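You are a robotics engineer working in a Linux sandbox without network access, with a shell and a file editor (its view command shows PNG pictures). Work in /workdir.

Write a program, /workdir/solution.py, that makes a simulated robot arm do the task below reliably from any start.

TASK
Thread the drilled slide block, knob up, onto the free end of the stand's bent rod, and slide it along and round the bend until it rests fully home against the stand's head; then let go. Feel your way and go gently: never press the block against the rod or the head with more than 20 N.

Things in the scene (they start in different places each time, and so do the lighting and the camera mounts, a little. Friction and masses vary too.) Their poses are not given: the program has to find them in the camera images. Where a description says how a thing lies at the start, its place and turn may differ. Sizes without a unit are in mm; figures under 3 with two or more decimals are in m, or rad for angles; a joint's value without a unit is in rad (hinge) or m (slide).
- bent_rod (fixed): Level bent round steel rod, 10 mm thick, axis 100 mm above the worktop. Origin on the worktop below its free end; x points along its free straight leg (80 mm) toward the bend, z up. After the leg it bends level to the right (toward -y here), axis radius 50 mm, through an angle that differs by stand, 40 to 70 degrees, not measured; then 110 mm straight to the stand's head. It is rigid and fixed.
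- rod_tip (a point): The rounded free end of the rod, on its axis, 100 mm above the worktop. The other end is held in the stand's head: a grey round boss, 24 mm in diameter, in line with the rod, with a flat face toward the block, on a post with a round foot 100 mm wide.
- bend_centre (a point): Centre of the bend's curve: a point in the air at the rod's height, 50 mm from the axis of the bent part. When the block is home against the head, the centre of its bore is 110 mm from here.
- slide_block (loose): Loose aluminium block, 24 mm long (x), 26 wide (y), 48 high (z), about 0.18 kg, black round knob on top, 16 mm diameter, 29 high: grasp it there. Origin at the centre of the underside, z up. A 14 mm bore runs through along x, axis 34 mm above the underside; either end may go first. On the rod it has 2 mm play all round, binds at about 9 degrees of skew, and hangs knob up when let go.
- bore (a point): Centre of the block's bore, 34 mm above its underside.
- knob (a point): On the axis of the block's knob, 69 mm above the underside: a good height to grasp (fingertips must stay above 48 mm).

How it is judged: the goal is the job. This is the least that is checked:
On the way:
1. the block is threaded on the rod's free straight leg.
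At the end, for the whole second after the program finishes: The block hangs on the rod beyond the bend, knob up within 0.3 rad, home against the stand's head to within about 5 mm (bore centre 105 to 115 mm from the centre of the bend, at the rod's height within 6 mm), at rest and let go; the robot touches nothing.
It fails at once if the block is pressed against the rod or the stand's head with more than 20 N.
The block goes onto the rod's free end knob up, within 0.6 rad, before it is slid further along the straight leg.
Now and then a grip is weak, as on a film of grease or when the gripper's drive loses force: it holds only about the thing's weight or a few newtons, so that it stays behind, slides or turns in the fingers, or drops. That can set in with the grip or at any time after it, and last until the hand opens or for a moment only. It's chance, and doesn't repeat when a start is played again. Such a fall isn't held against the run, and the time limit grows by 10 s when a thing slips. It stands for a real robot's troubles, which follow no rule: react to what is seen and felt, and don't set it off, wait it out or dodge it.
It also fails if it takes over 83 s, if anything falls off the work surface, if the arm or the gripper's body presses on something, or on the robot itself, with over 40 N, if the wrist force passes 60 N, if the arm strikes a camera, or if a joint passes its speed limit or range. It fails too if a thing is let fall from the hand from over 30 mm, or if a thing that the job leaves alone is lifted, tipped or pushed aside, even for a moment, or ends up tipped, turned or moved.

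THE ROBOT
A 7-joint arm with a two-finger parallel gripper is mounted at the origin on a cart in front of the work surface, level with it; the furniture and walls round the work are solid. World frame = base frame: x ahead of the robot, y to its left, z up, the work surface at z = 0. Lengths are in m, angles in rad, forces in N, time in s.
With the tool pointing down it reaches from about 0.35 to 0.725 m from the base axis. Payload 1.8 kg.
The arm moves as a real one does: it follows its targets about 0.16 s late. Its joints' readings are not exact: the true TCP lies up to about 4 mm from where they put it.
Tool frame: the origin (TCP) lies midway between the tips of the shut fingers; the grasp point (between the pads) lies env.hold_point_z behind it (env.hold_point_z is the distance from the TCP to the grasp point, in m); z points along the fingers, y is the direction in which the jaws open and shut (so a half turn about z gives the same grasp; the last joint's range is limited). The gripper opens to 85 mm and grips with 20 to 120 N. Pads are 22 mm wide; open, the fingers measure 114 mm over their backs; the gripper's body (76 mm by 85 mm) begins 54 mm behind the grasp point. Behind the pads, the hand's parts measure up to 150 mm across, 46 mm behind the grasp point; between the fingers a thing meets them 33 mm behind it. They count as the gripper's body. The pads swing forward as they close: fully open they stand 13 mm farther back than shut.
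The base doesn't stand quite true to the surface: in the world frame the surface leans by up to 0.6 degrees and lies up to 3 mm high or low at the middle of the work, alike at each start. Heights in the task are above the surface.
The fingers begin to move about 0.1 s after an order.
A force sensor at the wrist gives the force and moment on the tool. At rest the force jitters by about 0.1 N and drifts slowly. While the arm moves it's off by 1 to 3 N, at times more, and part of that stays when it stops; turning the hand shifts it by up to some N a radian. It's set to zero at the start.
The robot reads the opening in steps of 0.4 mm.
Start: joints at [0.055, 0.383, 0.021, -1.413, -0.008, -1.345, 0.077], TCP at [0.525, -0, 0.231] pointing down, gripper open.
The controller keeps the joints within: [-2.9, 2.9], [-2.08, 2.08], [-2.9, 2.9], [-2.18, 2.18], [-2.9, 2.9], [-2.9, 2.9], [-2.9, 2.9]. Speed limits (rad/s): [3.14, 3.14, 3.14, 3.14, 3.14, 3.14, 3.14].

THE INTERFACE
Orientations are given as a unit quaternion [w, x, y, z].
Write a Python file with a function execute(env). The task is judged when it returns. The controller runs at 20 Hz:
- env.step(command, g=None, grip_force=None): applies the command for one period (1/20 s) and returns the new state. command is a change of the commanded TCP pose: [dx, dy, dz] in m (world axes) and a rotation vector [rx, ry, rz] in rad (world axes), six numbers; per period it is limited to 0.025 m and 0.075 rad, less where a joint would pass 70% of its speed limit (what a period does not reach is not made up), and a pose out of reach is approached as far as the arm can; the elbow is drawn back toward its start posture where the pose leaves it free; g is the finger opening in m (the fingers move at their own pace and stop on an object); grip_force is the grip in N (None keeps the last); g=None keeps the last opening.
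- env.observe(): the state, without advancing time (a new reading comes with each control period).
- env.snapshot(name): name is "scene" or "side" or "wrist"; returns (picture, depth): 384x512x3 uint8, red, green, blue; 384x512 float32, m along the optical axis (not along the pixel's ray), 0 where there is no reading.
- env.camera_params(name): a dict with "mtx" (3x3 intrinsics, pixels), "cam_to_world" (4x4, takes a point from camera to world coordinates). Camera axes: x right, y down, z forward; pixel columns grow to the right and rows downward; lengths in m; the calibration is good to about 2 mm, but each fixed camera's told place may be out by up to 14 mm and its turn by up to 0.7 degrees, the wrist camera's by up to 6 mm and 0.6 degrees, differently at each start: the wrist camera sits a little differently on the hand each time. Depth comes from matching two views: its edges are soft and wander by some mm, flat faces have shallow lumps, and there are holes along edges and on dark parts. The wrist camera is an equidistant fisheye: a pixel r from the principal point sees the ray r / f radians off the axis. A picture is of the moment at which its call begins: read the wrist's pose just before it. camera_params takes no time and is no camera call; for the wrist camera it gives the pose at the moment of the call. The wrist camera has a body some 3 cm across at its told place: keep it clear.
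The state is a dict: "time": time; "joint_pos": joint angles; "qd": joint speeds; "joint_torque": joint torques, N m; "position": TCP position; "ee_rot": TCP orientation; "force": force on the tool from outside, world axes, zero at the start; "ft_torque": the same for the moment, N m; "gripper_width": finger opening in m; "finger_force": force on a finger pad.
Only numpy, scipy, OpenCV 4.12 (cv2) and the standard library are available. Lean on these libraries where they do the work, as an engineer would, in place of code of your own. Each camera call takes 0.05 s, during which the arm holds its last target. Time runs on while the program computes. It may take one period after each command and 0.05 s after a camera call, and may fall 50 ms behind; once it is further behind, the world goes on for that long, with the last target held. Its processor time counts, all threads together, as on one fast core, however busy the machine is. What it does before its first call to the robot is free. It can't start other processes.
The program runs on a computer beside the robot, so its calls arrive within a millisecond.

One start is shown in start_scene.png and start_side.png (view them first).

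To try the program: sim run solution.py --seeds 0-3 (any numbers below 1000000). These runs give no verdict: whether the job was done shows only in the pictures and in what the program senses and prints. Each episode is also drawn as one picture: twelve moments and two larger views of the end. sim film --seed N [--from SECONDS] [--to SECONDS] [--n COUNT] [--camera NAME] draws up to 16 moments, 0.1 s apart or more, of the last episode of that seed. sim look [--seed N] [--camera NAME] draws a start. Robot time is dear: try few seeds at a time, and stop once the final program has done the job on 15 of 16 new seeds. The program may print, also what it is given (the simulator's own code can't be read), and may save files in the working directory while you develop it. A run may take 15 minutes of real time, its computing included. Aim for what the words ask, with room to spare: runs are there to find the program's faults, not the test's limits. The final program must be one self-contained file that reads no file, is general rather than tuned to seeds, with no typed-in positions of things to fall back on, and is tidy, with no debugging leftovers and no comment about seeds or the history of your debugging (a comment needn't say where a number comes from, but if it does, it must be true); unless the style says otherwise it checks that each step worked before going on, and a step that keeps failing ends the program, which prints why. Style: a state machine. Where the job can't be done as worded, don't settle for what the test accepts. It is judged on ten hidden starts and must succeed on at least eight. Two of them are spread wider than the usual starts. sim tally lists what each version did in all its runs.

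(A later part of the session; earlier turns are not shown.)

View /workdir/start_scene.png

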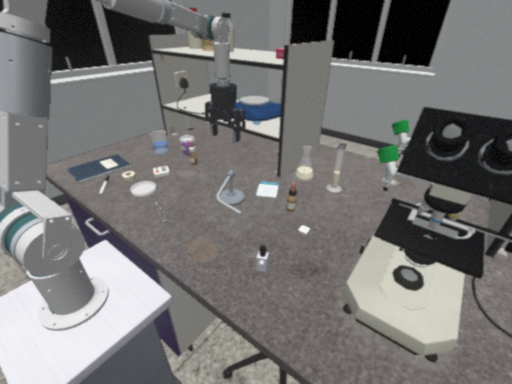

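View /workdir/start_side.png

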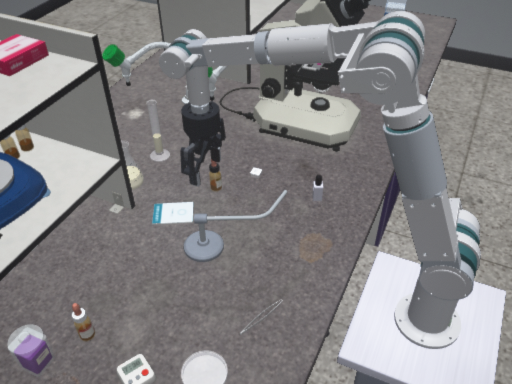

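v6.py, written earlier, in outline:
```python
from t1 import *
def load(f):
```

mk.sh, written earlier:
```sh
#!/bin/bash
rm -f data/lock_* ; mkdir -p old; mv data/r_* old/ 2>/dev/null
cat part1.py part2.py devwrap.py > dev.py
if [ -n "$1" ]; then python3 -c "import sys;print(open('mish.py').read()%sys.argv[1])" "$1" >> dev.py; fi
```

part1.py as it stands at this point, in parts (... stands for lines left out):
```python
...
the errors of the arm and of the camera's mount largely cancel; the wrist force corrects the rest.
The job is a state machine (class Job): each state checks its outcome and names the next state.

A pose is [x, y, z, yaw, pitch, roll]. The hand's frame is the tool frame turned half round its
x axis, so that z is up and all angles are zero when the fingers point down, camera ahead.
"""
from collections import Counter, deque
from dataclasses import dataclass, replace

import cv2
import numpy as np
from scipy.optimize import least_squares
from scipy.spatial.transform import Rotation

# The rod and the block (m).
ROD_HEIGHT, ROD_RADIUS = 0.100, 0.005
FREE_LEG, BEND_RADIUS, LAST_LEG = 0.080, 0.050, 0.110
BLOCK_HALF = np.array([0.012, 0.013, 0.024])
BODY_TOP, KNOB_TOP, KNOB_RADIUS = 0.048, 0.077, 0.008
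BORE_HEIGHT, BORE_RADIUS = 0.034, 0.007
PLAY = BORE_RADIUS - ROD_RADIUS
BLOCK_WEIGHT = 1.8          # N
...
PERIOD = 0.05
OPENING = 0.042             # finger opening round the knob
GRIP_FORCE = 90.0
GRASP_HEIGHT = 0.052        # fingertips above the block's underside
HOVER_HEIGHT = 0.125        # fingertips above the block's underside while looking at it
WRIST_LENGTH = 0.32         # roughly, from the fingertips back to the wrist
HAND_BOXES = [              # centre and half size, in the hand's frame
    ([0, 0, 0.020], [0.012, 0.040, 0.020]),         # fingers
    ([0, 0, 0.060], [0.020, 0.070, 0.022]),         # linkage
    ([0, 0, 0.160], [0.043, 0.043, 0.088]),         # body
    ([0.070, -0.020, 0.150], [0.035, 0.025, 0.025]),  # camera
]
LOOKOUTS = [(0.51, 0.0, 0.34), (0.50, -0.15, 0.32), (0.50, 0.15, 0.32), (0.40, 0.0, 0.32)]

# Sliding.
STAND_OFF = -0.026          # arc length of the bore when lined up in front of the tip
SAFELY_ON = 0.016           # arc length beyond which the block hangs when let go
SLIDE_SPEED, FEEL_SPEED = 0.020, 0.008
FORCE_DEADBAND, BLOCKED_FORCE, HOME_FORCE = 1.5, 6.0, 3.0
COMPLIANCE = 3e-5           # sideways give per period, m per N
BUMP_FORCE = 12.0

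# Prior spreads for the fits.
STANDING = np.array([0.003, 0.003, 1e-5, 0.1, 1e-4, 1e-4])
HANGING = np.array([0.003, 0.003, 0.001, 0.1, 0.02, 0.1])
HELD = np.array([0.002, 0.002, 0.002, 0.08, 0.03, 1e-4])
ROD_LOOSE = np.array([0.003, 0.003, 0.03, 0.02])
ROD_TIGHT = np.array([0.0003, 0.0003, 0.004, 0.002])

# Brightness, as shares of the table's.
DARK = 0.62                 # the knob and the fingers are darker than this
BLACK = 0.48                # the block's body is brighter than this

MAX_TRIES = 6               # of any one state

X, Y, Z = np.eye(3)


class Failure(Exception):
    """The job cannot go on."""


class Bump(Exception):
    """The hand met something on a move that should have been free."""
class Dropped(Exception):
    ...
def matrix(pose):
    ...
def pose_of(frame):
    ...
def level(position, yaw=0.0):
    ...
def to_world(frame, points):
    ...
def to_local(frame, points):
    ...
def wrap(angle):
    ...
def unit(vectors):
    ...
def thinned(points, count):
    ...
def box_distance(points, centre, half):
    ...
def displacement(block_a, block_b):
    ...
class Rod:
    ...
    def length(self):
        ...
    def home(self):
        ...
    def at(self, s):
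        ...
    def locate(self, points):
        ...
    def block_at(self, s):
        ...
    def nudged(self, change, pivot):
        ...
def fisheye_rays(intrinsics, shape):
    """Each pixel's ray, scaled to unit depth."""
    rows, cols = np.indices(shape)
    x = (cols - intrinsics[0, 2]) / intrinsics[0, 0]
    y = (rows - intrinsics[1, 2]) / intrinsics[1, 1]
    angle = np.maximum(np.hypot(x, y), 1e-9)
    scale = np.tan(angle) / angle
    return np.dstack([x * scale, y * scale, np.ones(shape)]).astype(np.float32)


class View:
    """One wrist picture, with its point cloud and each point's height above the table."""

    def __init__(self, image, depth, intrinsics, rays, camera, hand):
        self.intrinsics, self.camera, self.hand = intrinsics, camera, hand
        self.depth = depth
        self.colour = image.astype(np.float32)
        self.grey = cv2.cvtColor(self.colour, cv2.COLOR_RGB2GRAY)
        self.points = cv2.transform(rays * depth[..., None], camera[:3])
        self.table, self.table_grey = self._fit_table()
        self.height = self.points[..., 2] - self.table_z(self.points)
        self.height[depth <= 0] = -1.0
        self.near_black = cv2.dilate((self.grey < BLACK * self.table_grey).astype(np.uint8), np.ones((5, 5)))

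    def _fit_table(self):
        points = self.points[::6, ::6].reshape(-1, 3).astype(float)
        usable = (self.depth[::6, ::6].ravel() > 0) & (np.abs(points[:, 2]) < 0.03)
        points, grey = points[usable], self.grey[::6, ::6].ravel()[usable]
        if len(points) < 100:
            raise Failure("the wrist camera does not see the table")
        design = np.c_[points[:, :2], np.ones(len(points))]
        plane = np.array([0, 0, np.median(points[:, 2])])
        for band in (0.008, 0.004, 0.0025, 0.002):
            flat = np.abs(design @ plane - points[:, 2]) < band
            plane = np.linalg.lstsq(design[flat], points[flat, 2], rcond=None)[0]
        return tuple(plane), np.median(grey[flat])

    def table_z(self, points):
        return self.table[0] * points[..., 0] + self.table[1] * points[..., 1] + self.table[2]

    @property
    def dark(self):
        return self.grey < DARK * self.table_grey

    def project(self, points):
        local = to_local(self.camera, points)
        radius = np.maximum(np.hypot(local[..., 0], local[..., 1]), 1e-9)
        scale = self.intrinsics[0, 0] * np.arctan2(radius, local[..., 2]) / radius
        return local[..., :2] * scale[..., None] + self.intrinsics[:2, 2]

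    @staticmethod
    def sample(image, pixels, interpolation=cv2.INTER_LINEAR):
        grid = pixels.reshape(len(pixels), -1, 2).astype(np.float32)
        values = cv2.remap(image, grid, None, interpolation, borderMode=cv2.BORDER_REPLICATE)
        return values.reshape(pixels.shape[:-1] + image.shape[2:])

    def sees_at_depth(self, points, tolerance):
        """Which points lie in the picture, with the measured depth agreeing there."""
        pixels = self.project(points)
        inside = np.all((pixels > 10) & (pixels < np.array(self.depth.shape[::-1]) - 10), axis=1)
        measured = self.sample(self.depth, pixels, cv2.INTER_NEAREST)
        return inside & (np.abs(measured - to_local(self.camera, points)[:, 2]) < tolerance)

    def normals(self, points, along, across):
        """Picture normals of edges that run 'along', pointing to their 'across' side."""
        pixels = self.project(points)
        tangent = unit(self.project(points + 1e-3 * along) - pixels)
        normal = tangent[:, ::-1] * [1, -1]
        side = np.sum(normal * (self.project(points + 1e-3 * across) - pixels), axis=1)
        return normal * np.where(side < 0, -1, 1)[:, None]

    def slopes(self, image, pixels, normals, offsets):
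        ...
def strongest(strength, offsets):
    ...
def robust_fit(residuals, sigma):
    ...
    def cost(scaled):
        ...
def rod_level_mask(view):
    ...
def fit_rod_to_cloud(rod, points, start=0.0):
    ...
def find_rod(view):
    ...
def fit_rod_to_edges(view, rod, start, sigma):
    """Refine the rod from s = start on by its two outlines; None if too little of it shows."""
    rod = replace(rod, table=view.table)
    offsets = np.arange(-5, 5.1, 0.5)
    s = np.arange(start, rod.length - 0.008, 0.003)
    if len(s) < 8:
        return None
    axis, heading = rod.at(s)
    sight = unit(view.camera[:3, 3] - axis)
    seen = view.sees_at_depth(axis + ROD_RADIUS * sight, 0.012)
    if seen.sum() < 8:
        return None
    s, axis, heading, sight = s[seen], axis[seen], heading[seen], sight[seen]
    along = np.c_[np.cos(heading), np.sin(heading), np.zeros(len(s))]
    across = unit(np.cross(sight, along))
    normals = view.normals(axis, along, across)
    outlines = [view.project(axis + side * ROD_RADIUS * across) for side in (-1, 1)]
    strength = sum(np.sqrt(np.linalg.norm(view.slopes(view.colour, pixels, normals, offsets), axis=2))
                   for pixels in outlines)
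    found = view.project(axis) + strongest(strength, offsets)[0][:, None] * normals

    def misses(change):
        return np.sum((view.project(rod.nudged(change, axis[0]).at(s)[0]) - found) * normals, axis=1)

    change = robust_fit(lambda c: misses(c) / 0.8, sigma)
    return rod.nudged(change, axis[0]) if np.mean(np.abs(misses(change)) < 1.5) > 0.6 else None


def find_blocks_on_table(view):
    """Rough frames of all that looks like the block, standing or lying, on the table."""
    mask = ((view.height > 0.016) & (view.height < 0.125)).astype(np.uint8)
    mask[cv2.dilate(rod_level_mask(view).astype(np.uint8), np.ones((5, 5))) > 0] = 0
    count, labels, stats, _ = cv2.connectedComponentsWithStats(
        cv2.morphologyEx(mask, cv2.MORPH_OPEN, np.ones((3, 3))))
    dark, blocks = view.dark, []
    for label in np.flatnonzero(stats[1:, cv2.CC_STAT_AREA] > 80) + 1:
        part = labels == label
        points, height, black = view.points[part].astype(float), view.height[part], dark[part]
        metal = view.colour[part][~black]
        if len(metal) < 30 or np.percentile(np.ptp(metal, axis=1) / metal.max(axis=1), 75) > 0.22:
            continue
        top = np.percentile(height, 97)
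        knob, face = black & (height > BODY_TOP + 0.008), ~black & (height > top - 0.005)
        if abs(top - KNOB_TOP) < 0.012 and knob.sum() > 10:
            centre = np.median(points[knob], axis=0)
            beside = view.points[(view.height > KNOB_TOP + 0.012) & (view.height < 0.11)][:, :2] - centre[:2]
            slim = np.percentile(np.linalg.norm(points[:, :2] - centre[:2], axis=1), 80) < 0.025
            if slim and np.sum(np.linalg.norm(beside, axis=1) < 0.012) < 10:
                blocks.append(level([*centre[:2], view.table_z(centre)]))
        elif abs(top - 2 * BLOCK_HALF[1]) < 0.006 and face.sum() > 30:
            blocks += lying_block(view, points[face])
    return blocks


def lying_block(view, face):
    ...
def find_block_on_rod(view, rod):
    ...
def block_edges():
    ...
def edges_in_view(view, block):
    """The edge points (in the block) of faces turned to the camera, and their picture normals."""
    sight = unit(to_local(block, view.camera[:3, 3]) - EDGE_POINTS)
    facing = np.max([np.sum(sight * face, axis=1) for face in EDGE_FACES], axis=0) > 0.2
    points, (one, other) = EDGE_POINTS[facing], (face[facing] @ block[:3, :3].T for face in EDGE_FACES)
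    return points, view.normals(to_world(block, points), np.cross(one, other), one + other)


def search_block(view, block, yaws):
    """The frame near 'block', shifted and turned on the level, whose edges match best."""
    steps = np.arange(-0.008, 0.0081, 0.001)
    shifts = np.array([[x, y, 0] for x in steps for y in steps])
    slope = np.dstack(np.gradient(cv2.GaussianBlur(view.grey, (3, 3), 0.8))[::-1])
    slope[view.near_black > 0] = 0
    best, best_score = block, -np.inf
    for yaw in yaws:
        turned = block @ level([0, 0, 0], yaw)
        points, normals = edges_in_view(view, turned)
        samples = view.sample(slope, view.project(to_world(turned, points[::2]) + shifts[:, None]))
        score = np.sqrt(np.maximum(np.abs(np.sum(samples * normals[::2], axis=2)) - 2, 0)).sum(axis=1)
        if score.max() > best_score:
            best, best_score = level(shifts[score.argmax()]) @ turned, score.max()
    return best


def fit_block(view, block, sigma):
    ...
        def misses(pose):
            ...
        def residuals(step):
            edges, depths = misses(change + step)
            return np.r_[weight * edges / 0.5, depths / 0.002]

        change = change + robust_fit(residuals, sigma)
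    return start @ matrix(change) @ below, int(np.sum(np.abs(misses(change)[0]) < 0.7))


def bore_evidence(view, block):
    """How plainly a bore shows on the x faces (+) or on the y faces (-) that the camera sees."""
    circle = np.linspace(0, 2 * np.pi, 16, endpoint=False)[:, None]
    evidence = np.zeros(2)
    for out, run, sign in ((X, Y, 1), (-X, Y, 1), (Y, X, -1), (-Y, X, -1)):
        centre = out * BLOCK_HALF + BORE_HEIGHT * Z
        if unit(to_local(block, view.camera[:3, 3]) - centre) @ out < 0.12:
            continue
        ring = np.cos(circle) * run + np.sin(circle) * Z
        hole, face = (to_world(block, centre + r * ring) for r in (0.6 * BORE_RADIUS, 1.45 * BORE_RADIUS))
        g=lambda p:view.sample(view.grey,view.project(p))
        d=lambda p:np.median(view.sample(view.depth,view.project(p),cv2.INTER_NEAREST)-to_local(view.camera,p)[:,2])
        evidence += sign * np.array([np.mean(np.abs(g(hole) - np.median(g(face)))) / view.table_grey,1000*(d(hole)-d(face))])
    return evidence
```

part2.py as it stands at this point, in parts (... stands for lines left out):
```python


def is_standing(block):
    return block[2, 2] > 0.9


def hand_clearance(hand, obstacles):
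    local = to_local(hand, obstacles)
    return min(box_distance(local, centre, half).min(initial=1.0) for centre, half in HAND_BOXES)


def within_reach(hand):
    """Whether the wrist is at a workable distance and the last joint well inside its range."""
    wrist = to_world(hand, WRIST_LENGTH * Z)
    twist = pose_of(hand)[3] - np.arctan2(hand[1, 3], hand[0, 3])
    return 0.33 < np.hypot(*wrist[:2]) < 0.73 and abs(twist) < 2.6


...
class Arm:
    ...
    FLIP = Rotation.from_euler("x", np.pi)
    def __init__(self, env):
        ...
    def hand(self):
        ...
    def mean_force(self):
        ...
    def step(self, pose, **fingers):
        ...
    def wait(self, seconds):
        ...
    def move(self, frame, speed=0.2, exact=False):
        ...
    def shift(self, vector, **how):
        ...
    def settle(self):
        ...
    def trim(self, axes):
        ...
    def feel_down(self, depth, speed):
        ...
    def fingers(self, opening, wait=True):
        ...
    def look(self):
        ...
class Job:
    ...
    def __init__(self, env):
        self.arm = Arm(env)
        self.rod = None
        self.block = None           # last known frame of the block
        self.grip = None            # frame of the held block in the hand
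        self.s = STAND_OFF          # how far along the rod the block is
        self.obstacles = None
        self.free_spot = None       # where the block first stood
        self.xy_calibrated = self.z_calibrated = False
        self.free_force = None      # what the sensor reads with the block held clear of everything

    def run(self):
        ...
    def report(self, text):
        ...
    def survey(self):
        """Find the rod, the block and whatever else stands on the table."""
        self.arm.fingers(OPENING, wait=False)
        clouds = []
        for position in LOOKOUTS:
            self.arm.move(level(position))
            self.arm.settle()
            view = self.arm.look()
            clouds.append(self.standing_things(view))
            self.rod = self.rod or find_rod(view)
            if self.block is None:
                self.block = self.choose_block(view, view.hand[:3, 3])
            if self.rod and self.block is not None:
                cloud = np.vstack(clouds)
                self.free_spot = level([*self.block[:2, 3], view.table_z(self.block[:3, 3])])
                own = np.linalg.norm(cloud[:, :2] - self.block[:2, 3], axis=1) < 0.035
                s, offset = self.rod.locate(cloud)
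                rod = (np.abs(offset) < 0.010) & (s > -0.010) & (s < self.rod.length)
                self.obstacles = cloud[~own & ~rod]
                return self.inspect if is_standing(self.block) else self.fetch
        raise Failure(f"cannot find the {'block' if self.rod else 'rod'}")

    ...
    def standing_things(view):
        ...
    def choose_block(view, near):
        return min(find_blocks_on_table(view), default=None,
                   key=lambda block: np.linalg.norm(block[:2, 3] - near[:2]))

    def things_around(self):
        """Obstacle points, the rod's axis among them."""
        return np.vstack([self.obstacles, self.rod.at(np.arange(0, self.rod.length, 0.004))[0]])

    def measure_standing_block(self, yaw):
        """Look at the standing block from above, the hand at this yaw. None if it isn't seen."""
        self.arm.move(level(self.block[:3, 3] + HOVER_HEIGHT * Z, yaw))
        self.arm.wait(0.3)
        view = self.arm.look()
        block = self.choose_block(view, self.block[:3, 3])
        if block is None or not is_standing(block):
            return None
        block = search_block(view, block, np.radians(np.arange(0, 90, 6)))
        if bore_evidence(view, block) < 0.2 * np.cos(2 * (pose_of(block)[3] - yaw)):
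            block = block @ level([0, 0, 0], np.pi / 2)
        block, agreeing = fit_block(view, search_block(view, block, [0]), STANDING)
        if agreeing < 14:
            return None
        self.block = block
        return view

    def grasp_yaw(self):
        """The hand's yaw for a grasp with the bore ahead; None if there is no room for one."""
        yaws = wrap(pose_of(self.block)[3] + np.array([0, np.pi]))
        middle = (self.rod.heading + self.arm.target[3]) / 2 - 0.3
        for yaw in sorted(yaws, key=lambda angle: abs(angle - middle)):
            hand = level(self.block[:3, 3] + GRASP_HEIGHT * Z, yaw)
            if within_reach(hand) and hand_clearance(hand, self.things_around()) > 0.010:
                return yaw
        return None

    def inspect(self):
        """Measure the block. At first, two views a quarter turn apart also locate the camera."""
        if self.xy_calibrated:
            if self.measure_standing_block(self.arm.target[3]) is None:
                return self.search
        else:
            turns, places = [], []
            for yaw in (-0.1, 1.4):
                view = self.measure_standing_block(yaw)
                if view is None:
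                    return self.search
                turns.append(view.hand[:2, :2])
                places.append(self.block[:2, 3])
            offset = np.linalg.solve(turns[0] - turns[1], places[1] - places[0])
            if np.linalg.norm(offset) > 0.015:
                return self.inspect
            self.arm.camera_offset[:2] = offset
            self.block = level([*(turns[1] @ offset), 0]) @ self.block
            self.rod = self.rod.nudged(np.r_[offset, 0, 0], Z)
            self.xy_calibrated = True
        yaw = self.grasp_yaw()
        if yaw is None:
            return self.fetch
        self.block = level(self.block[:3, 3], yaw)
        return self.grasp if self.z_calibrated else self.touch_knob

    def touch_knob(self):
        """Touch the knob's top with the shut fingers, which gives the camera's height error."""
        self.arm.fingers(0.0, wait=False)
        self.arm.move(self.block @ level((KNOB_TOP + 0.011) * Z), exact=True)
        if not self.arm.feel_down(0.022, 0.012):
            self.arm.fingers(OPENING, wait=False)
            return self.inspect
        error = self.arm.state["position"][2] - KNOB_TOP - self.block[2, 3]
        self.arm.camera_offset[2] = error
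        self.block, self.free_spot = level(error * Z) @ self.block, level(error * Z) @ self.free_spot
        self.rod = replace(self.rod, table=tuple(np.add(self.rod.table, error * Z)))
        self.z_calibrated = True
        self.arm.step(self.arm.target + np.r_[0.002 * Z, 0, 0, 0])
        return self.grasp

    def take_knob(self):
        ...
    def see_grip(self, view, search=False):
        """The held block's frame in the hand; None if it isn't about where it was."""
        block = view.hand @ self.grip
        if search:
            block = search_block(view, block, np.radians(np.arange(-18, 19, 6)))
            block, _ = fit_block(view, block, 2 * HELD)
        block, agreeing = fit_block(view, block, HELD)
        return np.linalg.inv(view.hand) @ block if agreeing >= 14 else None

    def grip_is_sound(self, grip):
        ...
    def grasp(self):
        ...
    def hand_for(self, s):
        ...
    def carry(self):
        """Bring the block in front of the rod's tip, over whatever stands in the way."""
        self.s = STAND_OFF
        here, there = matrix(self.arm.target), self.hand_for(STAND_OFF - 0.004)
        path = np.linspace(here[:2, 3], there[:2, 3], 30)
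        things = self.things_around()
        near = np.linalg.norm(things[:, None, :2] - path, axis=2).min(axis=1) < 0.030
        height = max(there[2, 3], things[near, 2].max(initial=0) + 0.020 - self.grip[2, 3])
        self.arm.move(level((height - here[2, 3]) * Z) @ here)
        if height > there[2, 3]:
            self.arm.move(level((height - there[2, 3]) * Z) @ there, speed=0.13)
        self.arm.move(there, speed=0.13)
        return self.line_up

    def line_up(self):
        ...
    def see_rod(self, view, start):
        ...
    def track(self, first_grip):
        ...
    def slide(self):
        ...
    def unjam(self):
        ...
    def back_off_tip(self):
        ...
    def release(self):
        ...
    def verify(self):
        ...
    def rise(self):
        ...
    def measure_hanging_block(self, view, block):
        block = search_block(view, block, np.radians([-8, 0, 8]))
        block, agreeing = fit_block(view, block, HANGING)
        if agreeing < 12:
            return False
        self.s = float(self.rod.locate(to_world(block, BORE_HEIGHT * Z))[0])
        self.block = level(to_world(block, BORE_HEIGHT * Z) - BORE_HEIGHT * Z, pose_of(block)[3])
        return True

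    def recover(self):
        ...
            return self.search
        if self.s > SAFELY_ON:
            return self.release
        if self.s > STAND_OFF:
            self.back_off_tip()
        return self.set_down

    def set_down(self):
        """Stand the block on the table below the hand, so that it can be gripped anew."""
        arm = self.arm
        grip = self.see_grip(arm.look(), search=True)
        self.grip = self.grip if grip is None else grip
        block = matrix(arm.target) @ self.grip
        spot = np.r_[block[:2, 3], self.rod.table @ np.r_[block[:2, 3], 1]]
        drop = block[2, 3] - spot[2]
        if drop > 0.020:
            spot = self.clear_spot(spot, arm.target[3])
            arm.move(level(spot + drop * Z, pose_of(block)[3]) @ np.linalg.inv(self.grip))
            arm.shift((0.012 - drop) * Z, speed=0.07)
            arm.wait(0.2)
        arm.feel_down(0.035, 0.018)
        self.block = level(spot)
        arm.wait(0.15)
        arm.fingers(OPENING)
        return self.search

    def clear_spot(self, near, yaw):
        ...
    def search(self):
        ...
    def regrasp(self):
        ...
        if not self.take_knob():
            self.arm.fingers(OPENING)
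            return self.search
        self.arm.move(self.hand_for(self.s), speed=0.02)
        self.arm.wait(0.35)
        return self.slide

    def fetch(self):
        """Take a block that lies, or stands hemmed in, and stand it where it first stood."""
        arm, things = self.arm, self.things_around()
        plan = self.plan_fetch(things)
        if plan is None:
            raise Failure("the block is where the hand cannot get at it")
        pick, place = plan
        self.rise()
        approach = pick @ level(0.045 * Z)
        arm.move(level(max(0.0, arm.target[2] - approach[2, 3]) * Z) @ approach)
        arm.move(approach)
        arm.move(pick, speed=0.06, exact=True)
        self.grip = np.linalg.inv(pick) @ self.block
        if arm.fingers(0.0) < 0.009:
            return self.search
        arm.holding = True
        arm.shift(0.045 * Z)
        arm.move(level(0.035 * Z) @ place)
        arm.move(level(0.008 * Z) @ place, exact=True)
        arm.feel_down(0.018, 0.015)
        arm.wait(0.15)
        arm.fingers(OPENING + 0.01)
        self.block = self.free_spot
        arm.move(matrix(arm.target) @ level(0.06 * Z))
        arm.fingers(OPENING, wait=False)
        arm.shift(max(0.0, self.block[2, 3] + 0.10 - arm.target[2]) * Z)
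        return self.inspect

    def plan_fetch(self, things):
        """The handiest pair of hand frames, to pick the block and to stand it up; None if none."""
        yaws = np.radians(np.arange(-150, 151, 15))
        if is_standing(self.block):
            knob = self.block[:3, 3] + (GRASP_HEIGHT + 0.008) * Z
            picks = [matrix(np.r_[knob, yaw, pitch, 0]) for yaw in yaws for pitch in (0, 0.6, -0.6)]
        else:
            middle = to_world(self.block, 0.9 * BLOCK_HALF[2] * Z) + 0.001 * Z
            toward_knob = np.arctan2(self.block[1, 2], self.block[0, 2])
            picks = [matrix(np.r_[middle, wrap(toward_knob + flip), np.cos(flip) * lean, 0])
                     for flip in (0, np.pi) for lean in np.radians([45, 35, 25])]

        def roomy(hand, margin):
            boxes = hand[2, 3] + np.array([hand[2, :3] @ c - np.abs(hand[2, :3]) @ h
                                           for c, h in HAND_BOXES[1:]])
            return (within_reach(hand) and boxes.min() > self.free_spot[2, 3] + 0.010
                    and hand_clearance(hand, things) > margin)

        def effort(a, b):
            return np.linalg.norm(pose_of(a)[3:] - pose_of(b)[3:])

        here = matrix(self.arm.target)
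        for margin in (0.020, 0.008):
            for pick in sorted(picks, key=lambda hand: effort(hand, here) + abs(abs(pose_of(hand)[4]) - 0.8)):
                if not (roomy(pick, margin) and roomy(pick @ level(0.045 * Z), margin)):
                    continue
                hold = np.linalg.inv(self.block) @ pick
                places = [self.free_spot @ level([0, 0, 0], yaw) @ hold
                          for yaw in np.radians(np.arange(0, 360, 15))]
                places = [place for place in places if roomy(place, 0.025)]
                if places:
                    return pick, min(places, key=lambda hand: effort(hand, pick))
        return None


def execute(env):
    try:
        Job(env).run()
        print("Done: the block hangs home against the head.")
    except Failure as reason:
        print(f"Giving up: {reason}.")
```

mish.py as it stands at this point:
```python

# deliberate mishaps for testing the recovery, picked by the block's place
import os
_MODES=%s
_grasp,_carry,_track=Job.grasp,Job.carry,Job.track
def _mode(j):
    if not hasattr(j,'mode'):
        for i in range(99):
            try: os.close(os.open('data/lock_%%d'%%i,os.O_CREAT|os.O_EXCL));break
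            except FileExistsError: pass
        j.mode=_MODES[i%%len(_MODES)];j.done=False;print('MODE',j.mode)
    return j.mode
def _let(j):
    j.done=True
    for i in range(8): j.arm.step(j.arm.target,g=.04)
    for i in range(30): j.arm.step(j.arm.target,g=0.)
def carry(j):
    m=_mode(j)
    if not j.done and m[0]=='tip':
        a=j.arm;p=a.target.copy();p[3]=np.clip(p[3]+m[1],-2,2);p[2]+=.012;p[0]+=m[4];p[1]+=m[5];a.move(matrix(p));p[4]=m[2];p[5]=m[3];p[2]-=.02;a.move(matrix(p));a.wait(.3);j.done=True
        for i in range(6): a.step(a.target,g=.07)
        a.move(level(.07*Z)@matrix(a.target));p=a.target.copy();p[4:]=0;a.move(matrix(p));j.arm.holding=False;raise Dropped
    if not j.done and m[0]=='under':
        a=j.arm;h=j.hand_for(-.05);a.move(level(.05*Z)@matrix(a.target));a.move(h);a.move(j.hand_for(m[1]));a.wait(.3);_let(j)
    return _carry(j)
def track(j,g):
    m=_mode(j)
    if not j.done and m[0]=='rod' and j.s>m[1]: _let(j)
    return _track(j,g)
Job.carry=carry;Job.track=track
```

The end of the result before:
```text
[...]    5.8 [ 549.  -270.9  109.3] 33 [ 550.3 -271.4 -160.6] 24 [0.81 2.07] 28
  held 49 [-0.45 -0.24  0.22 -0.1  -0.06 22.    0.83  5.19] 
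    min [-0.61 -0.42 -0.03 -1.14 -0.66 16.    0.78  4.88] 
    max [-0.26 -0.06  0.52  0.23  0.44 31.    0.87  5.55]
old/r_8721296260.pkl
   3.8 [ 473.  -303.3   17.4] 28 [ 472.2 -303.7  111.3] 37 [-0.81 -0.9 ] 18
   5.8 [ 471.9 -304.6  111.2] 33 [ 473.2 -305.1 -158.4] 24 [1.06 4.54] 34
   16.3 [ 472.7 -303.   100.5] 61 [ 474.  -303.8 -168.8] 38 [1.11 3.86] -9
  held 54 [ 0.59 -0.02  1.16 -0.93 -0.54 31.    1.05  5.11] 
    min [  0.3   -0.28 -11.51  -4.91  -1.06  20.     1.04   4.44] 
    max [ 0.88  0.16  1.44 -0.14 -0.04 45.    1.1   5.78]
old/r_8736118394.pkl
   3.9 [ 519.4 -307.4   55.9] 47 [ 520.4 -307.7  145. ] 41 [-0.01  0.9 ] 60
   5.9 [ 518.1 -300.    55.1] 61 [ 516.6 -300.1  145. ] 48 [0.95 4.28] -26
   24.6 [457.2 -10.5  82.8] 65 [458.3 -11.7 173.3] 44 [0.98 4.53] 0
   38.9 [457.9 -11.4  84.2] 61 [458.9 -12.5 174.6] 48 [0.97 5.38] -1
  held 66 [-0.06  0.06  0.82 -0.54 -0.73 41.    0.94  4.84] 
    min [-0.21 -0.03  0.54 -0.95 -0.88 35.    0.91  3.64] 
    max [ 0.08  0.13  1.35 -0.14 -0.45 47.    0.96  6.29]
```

```bash
cd /workdir; cat > v9.py <<'E'
from v6 import *
V,log=load('data/r_8902667259.pkl')
for vs in (V[:1],V[1:3]):
  P=np.vstack([v.points[(v.depth>0)&(cv2.morphologyEx(v.depth,cv2.MORPH_GRADIENT,np.ones((3,3)))<.012)&(np.linalg.norm(v.points-v.hand[:3,3]-[0,0,.08],axis=2)>.12)] for v in vs])
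  P=P[(P[:,0]>.28)&(P[:,0]<.68)&(P[:,1]<-.43)]
  for z in np.arange(.02,.4,.03):
    q=P[(P[:,2]>z)&(P[:,2]<z+.03)]
    if len(q): print(round(z,2),len(q),np.percentile(q[:,1],[99,50])*1e3)
d=pickle.load(open(sorted(glob.glob('data/c_*'))[0],'rb'));v,u=np.mgrid[:384,:512]
for n in('scene','side'):
      im,dp,p=d[n];K=p['mtx'];T=p['cam_to_world']
      P=np.dstack([(u-K[0,2])/K[0,0],(v-K[1,2])/K[1,1],np.ones(u.shape)])*dp[...,None]@T[:3,:3].T+T[:3,3];P=P[(dp>0)&(cv2.morphologyEx(dp,cv2.MORPH_GRADIENT,np.ones((3,3)))<.03)];P=P[(P[:,0]>.28)&(P[:,0]<.68)&(P[:,1]<-.4)&(P[:,1]>-.8)]
      for z in np.arange(.02,.6,.04):
        q=P[(P[:,2]>z)&(P[:,2]<z+.04)]
        if len(q): k=q[q[:,1]>np.percentile(q[:,1],97)];print(n,round(z,2),len(q),k.mean(0)*1e3)
E
python3 v9.py
```

View /workdir/pics/film_22_11.png

```text
0.02 842 [-474.3 -486.1]
0.05 2613 [-478. -501.]
0.08 123 [-526.5 -538.8]
0.02 3731 [-472.  -483.7]
0.05 29204 [-478.3 -508.9]
0.08 21047 [-534.3 -565.9]
0.11 1374 [-517.8 -561.6]
0.14 2470 [-515.8 -540.4]
0.17 1189 [-513.2 -517.5]
0.2 41 [-512.8 -514.6]
scene 0.02 1870 [ 492.3 -482.2   53.7]
scene 0.06 6641 [ 479.4 -490.9   62.9]
scene 0.14 80 [ 438.8 -580.4  160.5]
scene 0.18 2129 [ 416.4 -514.6  218.2]
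scene 0.22 1159 [ 455.3 -515.6  221.1]
scene 0.26 231 [ 471.8 -561.7  270.7]
scene 0.3 342 [ 435.8 -564.4  319.3]
scene 0.34 1294 [ 386.2 -515.4  371.3]
scene 0.38 1595 [ 407.4 -515.4  398.7]
scene 0.42 1576 [ 432.1 -516.4  430.7]
side 0.02 794 [ 546.  -430.6   21.2]
side 0.06 2369 [ 448.7 -480.    68.5]
side 0.1 425 [ 575.4 -533.3  126.3]
side 0.14 302 [ 602.4 -521.5  157.8]
side 0.18 13 [ 510.6 -509.6  209.9]
side 0.22 13 [ 431.9 -508.7  250.7]
side 0.3 115 [ 601.6 -557.4  330.9]
side 0.34 68 [ 476.7 -513.7  379.7]
side 0.38 652 [ 438.7 -507.   395.7]
side 0.42 559 [ 438.8 -512.3  430.8]
side 0.46 28 [ 359.9 -549.6  460.1]
```

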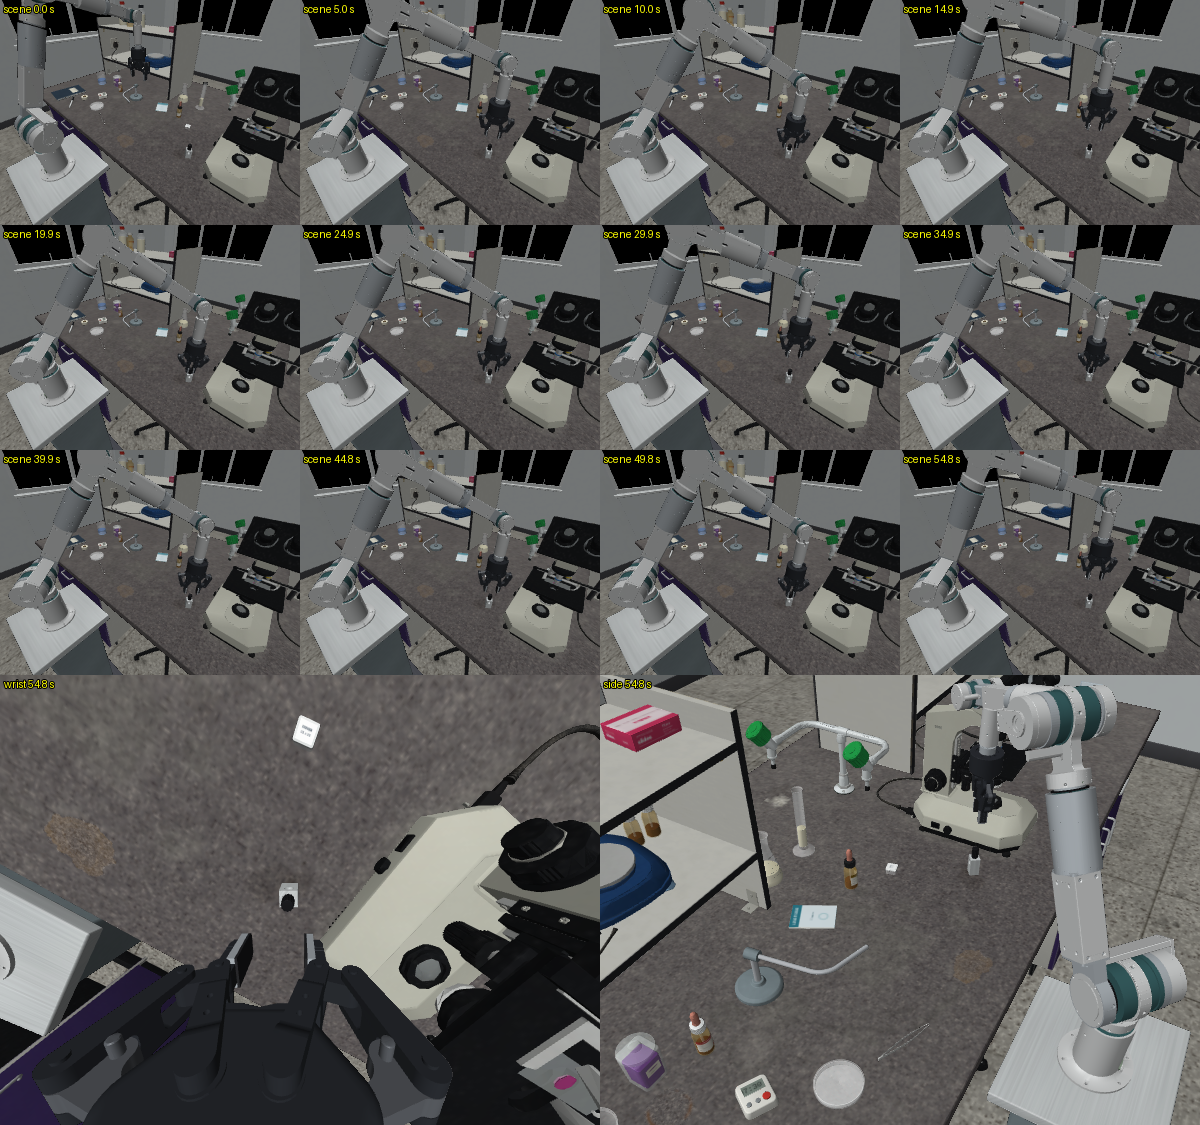

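```bash
cd /workdir; python3 - <<'E'
def sub(s,a,b):
    assert s.count(a)==1,(s.count(a),a)
    return s.replace(a,b)
def between(s,a,b,new):
    i=s.index(a);j=s.index(b,i);return s[:i]+new+s[j:]
s=open('part1.py').read()
s=sub(s,"from scipy.optimize import least_squares\n","from scipy.optimize import least_squares\nfrom scipy.spatial import cKDTree\n")
s=between(s,"            beside = view","        elif abs(top",'''            if np.percentile(np.linalg.norm(points[:, :2] - centre[:2], axis=1), 80) < 0.025:
                blocks.append(level([*centre[:2], view.table_z(centre)]))
''')
s=s[:s.index("def bore_evidence")]+'''def bore_evidence(view, block):
    """How plainly a bore shows, by shade and by depth, on the x faces (+) or the y faces (-).

    A plain face gives about 0, a face with the bore 0.25 or more."""
    circle = np.linspace(0, 2 * np.pi, 16, endpoint=False)[:, None]
    evidence = 0.0
    for out, run, sign in ((X, Y, 1), (-X, Y, 1), (Y, X, -1), (-Y, X, -1)):
        centre = out * BLOCK_HALF + BORE_HEIGHT * Z
        if unit(to_local(block, view.camera[:3, 3]) - centre) @ out < 0.12:
            continue
        ring = BORE_RADIUS * (np.cos(circle) * run + np.sin(circle) * Z)
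        hole, face = to_world(block, centre + 0.6 * ring), to_world(block, centre + 1.45 * ring)
        shades = [view.sample(view.grey, view.project(points)) for points in (hole, face)]
        contrast = np.mean(np.abs(shades[0] - np.median(shades[1]))) / view.table_grey
        dip = np.median(view.depth_beyond(hole)) - np.median(view.depth_beyond(face))
        evidence += sign * (contrast + np.clip(dip / 0.03, 0, 0.2))
    return evidence


def measure_standing_block(view, rough):
    """The standing block's frame, x along the bore, from a close view; None if it fits badly."""
    found = search_block(view, rough, np.radians(np.arange(0, 180, 6)))
    fits = [fit_block(view, search_block(view, found, [turn]), STANDING) for turn in (0, np.pi / 2)]
    sight = unit(to_local(found, view.camera[:3, 3])[:2])
    bore_along_x = np.clip(bore_evidence(view, fits[0][0]) / 0.1 - (sight[0] ** 2 - sight[1] ** 2), -2, 2)
    block, agreeing = fits[0] if bore_along_x + (fits[0][1] - fits[1][1]) / 10 > 0 else fits[1]
    return block if agreeing >= ENOUGH_EDGE else None


def things_on_table(view):
    """Points, on a 6 mm grid, of what stands on the table; the hand and soft edges are left out."""
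    smooth = cv2.morphologyEx(view.depth, cv2.MORPH_GRADIENT, np.ones((3, 3))) < 0.012
    mask = smooth & (cv2.medianBlur(view.height.astype(np.float32), 5) > 0.0035) & (view.depth > 0)
    points = view.points[cv2.morphologyEx(mask.astype(np.uint8), cv2.MORPH_OPEN, np.ones((2, 2))) > 0]
    points = 0.006 * np.unique(np.round(thinned(points.astype(float), 12000) / 0.006), axis=0)
    return points[box_distance(to_local(view.hand, points), 0.1 * Z, [0.05, 0.08, 0.1]) > 0.005]
'''
s=between(s,"    def sees_at_depth","    def normals",'''    def depth_beyond(self, points):
        """How far behind these points the measured surface lies (far in front where unmeasured)."""
        measured = self.sample(self.depth, self.project(points), cv2.INTER_NEAREST)
        return measured - to_local(self.camera, points)[:, 2]

    def shows(self, points):
        """Which points lie well inside the picture."""
        pixels = self.project(points)
        return np.all((pixels > 10) & (pixels < np.array(self.depth.shape[::-1]) - 10), axis=1)

''')
s=sub(s,"view.sees_at_depth(axis + ROD_RADIUS * sight, 0.012)","view.shows(axis) & (np.abs(view.depth_beyond(axis + ROD_RADIUS * sight)) < 0.012)")
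s=sub(s,"ROD_LOOSE =","ENOUGH_EDGE = 12            # edge points that must agree with a fit of the block\nROD_LOOSE =")
s=sub(s,"LOOKOUTS =","BLOCK_BOX = (KNOB_TOP / 2 * Z, [*BLOCK_HALF[:2], KNOB_TOP / 2])\nLOOKOUTS =")
s=sub(s,"\nX, Y, Z = np.eye(3)\n","")
s=sub(s,"# The rod and the block (m).","X, Y, Z = np.eye(3)\n\n# The rod and the block (m).")
open('part1.py','w').write(s)

s=open('part2.py').read()
s=between(s,"def hand_clearance","def within_reach",'''def clearance(hand, things, grip=None):
    """The least distance between the hand, with the block if held, and these points."""
    local = to_local(hand, things)
    local = local[np.abs(local - 0.08 * Z).max(axis=1) < 0.2]
    distances = [box_distance(local, *box) for box in HAND_BOXES]
    if grip is not None:
        distances.append(box_distance(to_local(grip, local), *BLOCK_BOX))
    return np.min(distances, initial=1.0)


def way_is_clear(hands, things, margin, grip=None):
    """Whether the hand keeps this margin as it moves through these frames."""
    return all(clearance(matrix(pose), things, grip) > margin
               for start, end in zip(hands, hands[1:])
               for pose in np.linspace(pose_of(start), pose_of(end), 8))


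def above_table(hand, table_z):
    """Whether the parts of the hand behind the fingers stay clear of the table."""
    return all(hand[2] @ [*centre, 1] - np.abs(hand[2, :3]) @ half > table_z + 0.010
               for centre, half in HAND_BOXES[1:])


def turn_between(hand_a, hand_b):
    return np.linalg.norm(pose_of(hand_a)[3:] - pose_of(hand_b)[3:])


''')
s=sub(s,"abs(twist) < 2.6","abs(twist) < 2.7")
s=sub(s,'''        self.obstacles = None
        self.free_spot = None       # where the block first stood
''','''        self.obstacles = np.empty((0, 3))
''')
s=between(s,"        clouds = []","    @staticmethod\n    def choose_block",'''        views = []
        for position in LOOKOUTS:
            self.arm.move(level(position))
            self.arm.settle()
            views.append(self.arm.look())
            self.rod = self.rod or find_rod(views[-1])
            if self.block is None:
                self.block = self.choose_block(views[-1], position)
            if self.rod and self.block is not None:
                for view in views:
                    self.note_obstacles(view)
                return self.inspect if is_standing(self.block) else self.fetch
        raise Failure(f"cannot find the {'block' if self.rod else 'rod'}")

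    def note_obstacles(self, view):
        points = things_on_table(view)
        s, offset = self.rod.locate(points)
        rod = (np.abs(offset) < 0.018) & (s > -0.018) & (s < self.rod.length) & (points[:, 2] > 0.04)
        block = box_distance(to_local(self.block, points), *BLOCK_BOX) < 0.020
        self.obstacles = np.vstack([self.obstacles, points[~rod & ~block]])

''')
s=between(s,"    def measure_standing_block","    def grasp_yaw",'''    def table_at(self, point):
        return np.r_[point[:2], np.r_[point[:2], 1] @ self.rod.table]

    def view_block(self, yaw):
        """Measure the standing block from above, the hand at this yaw. None if it isn't seen."""
        self.arm.move(level(self.block[:3, 3] + HOVER_HEIGHT * Z, yaw))
        self.arm.wait(0.3)
        view = self.arm.look()
        block = self.choose_block(view, self.block[:3, 3])
        if block is None or not is_standing(block):
            return None
        block = measure_standing_block(view, block)
        if block is None:
            return None
        self.block = block
        return view

''')
s=s.replace("self.measure_standing_block(","self.view_block(")
s=sub(s,"hand_clearance(hand, self.things_around()) > 0.010:","way_is_clear([hand, level(0.07 * Z) @ hand], self.things_around(), 0.012):")
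s=sub(s,'''                turns.append(view.hand''','''                self.note_obstacles(view)
                turns.append(view.hand''')
s=sub(s,"        self.block, self.free_spot = level(error * Z) @ self.block, level(error * Z) @ self.free_spot\n","        self.block = level(error * Z) @ self.block\n")
s=sub(s,"if agreeing >= 14 else","if agreeing >= ENOUGH_EDGE else")
s=sub(s,"if agreeing < 12:","if agreeing < ENOUGH_EDGE:")
s=sub(s,"min(axis=1) < 0.030","min(axis=1) < 0.027")
s=between(s,"    def set_down","    def search",'''    def free_spots(self, near, room):
        """Handy places on the table, nearest first, with this much room from all tall things."""
        steps = np.arange(-0.21, 0.22, 0.015)
        spots = np.array([[x, y] for x in steps for y in steps]) + near[:2]
        things, radius = self.things_around(), np.linalg.norm(spots, axis=1)
        free = (radius > 0.38) & (radius < 0.65) & (spots[:, 0] > 0.30)
        free &= cKDTree(things[:, :2]).query(spots)[0] > 0.040
        free &= cKDTree(things[things[:, 2] > 0.06, :2]).query(spots)[0] > room
        return [self.table_at(spot) for spot in
                sorted(spots[free], key=lambda spot: np.linalg.norm(spot - near[:2]))]

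    def set_down(self):
        """Stand the block on the table nearby, so that it can be gripped anew."""
        arm, things = self.arm, self.things_around()
        grip = self.see_grip(arm.look(), search=True)
        self.grip = self.grip if grip is None else grip
        hand = matrix(arm.target)
        block = hand @ self.grip
        spot = self.table_at(block[:3, 3])
        height = block[2, 3] - spot[2]
        if height > 0.025:
            for spot in self.free_spots(spot, 0.040):
                over = level(spot + height * Z, pose_of(block)[3]) @ np.linalg.inv(self.grip)
                if (way_is_clear([hand, over], things, 0.006, self.grip)
                        and way_is_clear([over, level(-height * Z) @ over], things, 0.020)):
                    break
            else:
                raise Failure("there is no room to put the block down")
            arm.move(over)
            arm.shift((0.014 - height) * Z, speed=0.06)
            arm.wait(0.2)
        arm.feel_down(0.030, 0.018)
        self.block = level(spot)
        arm.wait(0.15)
        arm.fingers(OPENING)
        return self.search

''')
s=between(s,"    def fetch","def execute",'''    def fetch(self):
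        """Take a block that lies, or that stands hemmed in, and stand it on a free spot."""
        arm = self.arm
        self.rise()
        plan = self.plan_fetch()
        if plan is None:
            raise Failure("the block is where the hand cannot get at it")
        (overhead, approach, pick), (lifted, carried, place) = plan
        arm.move(overhead)
        arm.move(approach)
        arm.move(pick, speed=0.06, exact=True)
        self.grip = np.linalg.inv(pick) @ self.block
        if arm.fingers(0.0) < 0.009:
            return self.search
        arm.holding = True
        arm.move(lifted)
        arm.move(carried, speed=0.12)
        arm.move(level(0.009 * Z) @ place)
        arm.wait(0.25)
        arm.feel_down(0.020, 0.015)
        arm.wait(0.15)
        arm.fingers(OPENING)
        self.block = place @ self.grip
        arm.move(matrix(arm.target) @ level(0.06 * Z))
        arm.shift(max(0.0, self.block[2, 3] + 0.11 - arm.target[2]) * Z)
        return self.inspect

    def fetch_grasps(self):
        """Hand frames for taking the block, the least turned first."""
        here = matrix(self.arm.target)
        if is_standing(self.block):
            knob = self.block[:3, 3] + (GRASP_HEIGHT + 0.006) * Z
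            picks = [matrix(np.r_[knob, yaw, pitch, 0]) for pitch in (0, 0.5, -0.5, 0.9, -0.9)
                     for yaw in np.radians(np.arange(-150, 151, 15))]
            return sorted(picks, key=lambda hand: turn_between(hand, here) + abs(pose_of(hand)[4]))
        middle = to_world(self.block, 0.9 * BLOCK_HALF[2] * Z) + 0.001 * Z
        toward_knob = np.arctan2(self.block[1, 2], self.block[0, 2])
        picks = [matrix(np.r_[middle, wrap(toward_knob + flip), np.cos(flip) * lean, 0])
                 for flip in (0, np.pi) for lean in np.radians([45, 35, 25, 55])]
        return sorted(picks, key=lambda hand: turn_between(hand, here) + 4 * abs(abs(pose_of(hand)[4]) - 0.75))

    def plan_fetch(self):
        """Hand frames to reach the block and to carry it to a free spot; None if there is no way."""
        things, floor = self.things_around(), self.table_at(self.block[:3, 3])[2]
        things = things[np.linalg.norm(things[:, :2] - self.block[:2, 3], axis=1) < 0.35]
        spots = self.free_spots(self.block[:3, 3], 0.090)[:48:4]
        for margin, pick in product((0.018, 0.009), self.fetch_grasps()):
            approach = pick @ level(0.045 * Z)
            way_in = [level(max(0.0, self.arm.target[2] - approach[2, 3]) * Z) @ approach, approach, pick]
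            if not (within_reach(pick) and within_reach(approach) and above_table(pick, floor)
                    and clearance(pick, things) > margin and way_is_clear(way_in, things, margin)):
                continue
            grip = np.linalg.inv(pick) @ self.block
            for spot, lift in product(spots, (0.035, 0.010) if is_standing(self.block) else (0.035,)):
                places = [level(spot, yaw) @ np.linalg.inv(grip) for yaw in np.radians(np.arange(0, 360, 15))]
                places = [hand for hand in places if within_reach(hand) and above_table(hand, floor)]
                for place in sorted(places, key=lambda hand: turn_between(hand, pick))[:5:2]:
                    way_out = [level(lift * Z) @ pick, level(lift * Z) @ place, place]
                    if (way_is_clear([pick] + way_out, things, margin / 2 + 0.003, grip)
                            and way_is_clear([place, place @ level(0.06 * Z)], things, 0.020)):
                        return way_in, way_out
        return None


''')
open('part2.py','w').write(s)
s=open('part1.py').read();s=sub(s,"from dataclasses import dataclass, replace\n","from dataclasses import dataclass, replace\nfrom itertools import product\n");open('part1.py','w').write(s)
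E
cat > v10.py <<'E'
from v6 import *
for f in sorted(glob.glob('old/r_*')+glob.glob('data/r_*')):
    V,log=load(f);t=time.time();n=len(things_on_table(V[0]));t=time.time()-t
    print(n,round(t,3),[[pp(b)[:2] for b in find_blocks_on_table(v)] for v in V[:3]], sum(len(find_blocks_on_table(v)) for v in V[-30::5]))
E
python3 v10.py
sed -i 's/for i in range(8): j.arm.step(j.arm.target,g=.04)/for i in range(8): j.arm.step(j.arm.target,g=.04)\n    if j.s>0: j.arm.shift(.014*j.rod.block_at(j.s)[:3,0]);j.s+=.014/' mish.py
./mk.sh "[('tip',0,.7,0,-.02,.03),('tip',.5,-.7,0,-.03,.03),('rod',.09),('tip',-.5,0.0,.7,-.03,.0)]"; sim run dev.py --seeds 9-12
```

```text
2348 0.01 [[array([ 593.3, -167.1])], [array([ 594.5, -171.9])], [array([ 595.1, -163.6])]] 1
2501 0.009 [[array([ 472.8, -170.3])], [array([ 473. , -172.4])], [array([ 469.8, -172.7])]] 0
2444 0.01 [[array([ 421. , -397.1])], [array([ 421.1, -401.7])], [array([ 426. , -399.7])]] 6
2415 0.01 [[array([ 374.8, -252.5])], [array([ 374.4, -254.9])], [array([ 374.1, -252.5])]] 0
2457 0.01 [[array([ 531.4, -183.5])], [array([ 532.7, -189.5])], [array([ 533.9, -182.1])]] 0
2289 0.009 [[array([ 552.6, -266.9])], [array([ 552.6, -274.6])], [array([ 550.5, -268.6])]] 2
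2522 0.01 [[array([ 474.1, -302.8])], [array([ 474. , -304.9])], [array([ 472.9, -301.6])]] 0
2607 0.011 [[array([ 519.4, -306.2])], [array([ 521.5, -307.8])], [array([ 519.9, -296. ])]] 2
seed 9: ran (66.16 s, 0.31 s of it while the program computed)
  peaks (forces smoothed over 0.04 s; joint_speed as a share of its limit): {'wrist_N': 8.19, 'joint_speed': 0.45}
  printed:
      0.0 s  survey
      1.5 s  inspect
      5.6 s  fetch
     10.8 s  the block has left the fingers
     10.8 s  search
     12.7 s  inspect
     14.1 s  fetch
     23.2 s  inspect
     24.5 s  touch_knob
     28.3 s  grasp
     31.2 s  carry
    MODE ('tip', -0.5, 0.0, 0.7, -0.03, 0.0)
     35.0 s  the block has left the fingers
     35.0 s  search
     36.4 s  inspect
     37.5 s  grasp
     40.6 s  carry
     44.0 s  line_up
     44.5 s  slide
     62.8 s  release
     63.5 s  verify
     64.5 s  the block hangs -0.1 mm from home
    DONE
    data/r_9255393570.pkl cam [-2.1  3.6 -3.4]
seed 10: ran (53.52 s, 0.27 s of it while the program computed)
  peaks (forces smoothed over 0.04 s; joint_speed as a share of its limit): {'wrist_N': 8.21, 'joint_speed': 0.54}
  printed:
      0.0 s  survey
      1.5 s  inspect
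      5.6 s  touch_knob
      7.8 s  grasp
     10.4 s  carry
    MODE ('tip', 0, 0.7, 0, -0.02, 0.03)
     14.2 s  the block has left the fingers
     14.2 s  search
     15.6 s  fetch
     25.2 s  inspect
     26.9 s  grasp
     29.7 s  carry
     31.4 s  line_up
     31.9 s  slide
     50.1 s  release
     50.9 s  verify
     51.9 s  the block hangs 0.1 mm from home
    DONE
    data/r_9229100236.pkl cam [ 2.4 -3.1  1.4]
seed 11: stopped at 13.12 s: the arm or the gripper's body pressed on something with over 40 N (arm wrist1 on microscope_c3) (13.12 s, 0.05 s of it while the program computed)
  peaks (forces smoothed over 0.04 s; joint_speed as a share of its limit): {'wrist_N': 8.31, 'joint_speed': 0.38}
  printed:
      0.0 s  survey
      1.5 s  inspect
      6.2 s  touch_knob
      8.9 s  grasp
     11.6 s  carry
    MODE ('tip', 0.5, -0.7, 0, -0.03, 0.03)
    data/r_9187504924.pkl cam [3.8 3.6 0.8]
seed 12: ran (48.13 s, 0.28 s of it while the program computed)
  peaks (forces smoothed over 0.04 s; joint_speed as a share of its limit): {'wrist_N': 8.33, 'joint_speed': 0.4}
  printed:
      0.0 s  survey
      1.5 s  inspect
      5.8 s  touch_knob
      9.1 s  grasp
     11.7 s  carry
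    MODE ('rod', 0.09)
     15.1 s  line_up
     15.4 s  slide
     26.0 s  the block has left the fingers
     26.0 s  search
     27.6 s  regrasp
     30.2 s  slide
     32.4 s  the block has slipped in the fingers
     32.4 s  recover
     32.4 s  release
     33.1 s  verify
     34.1 s  the block hangs 115.0 mm from home
     34.1 s  regrasp
     36.6 s  slide
     44.8 s  release
     45.5 s  verify
     46.5 s  the block hangs 0.1 mm from home
    DONE
    data/r_9232158424.pkl cam [-3.5  0.4 -6.4]
seed 9 drawn, picture: /workdir/pics/film_26_9.png
seed 10 drawn, picture: /workdir/pics/film_26_10.png
seed 11 drawn, picture: /workdir/pics/film_26_11.png
seed 12 drawn, picture: /workdir/pics/film_26_12.png
4 run
```

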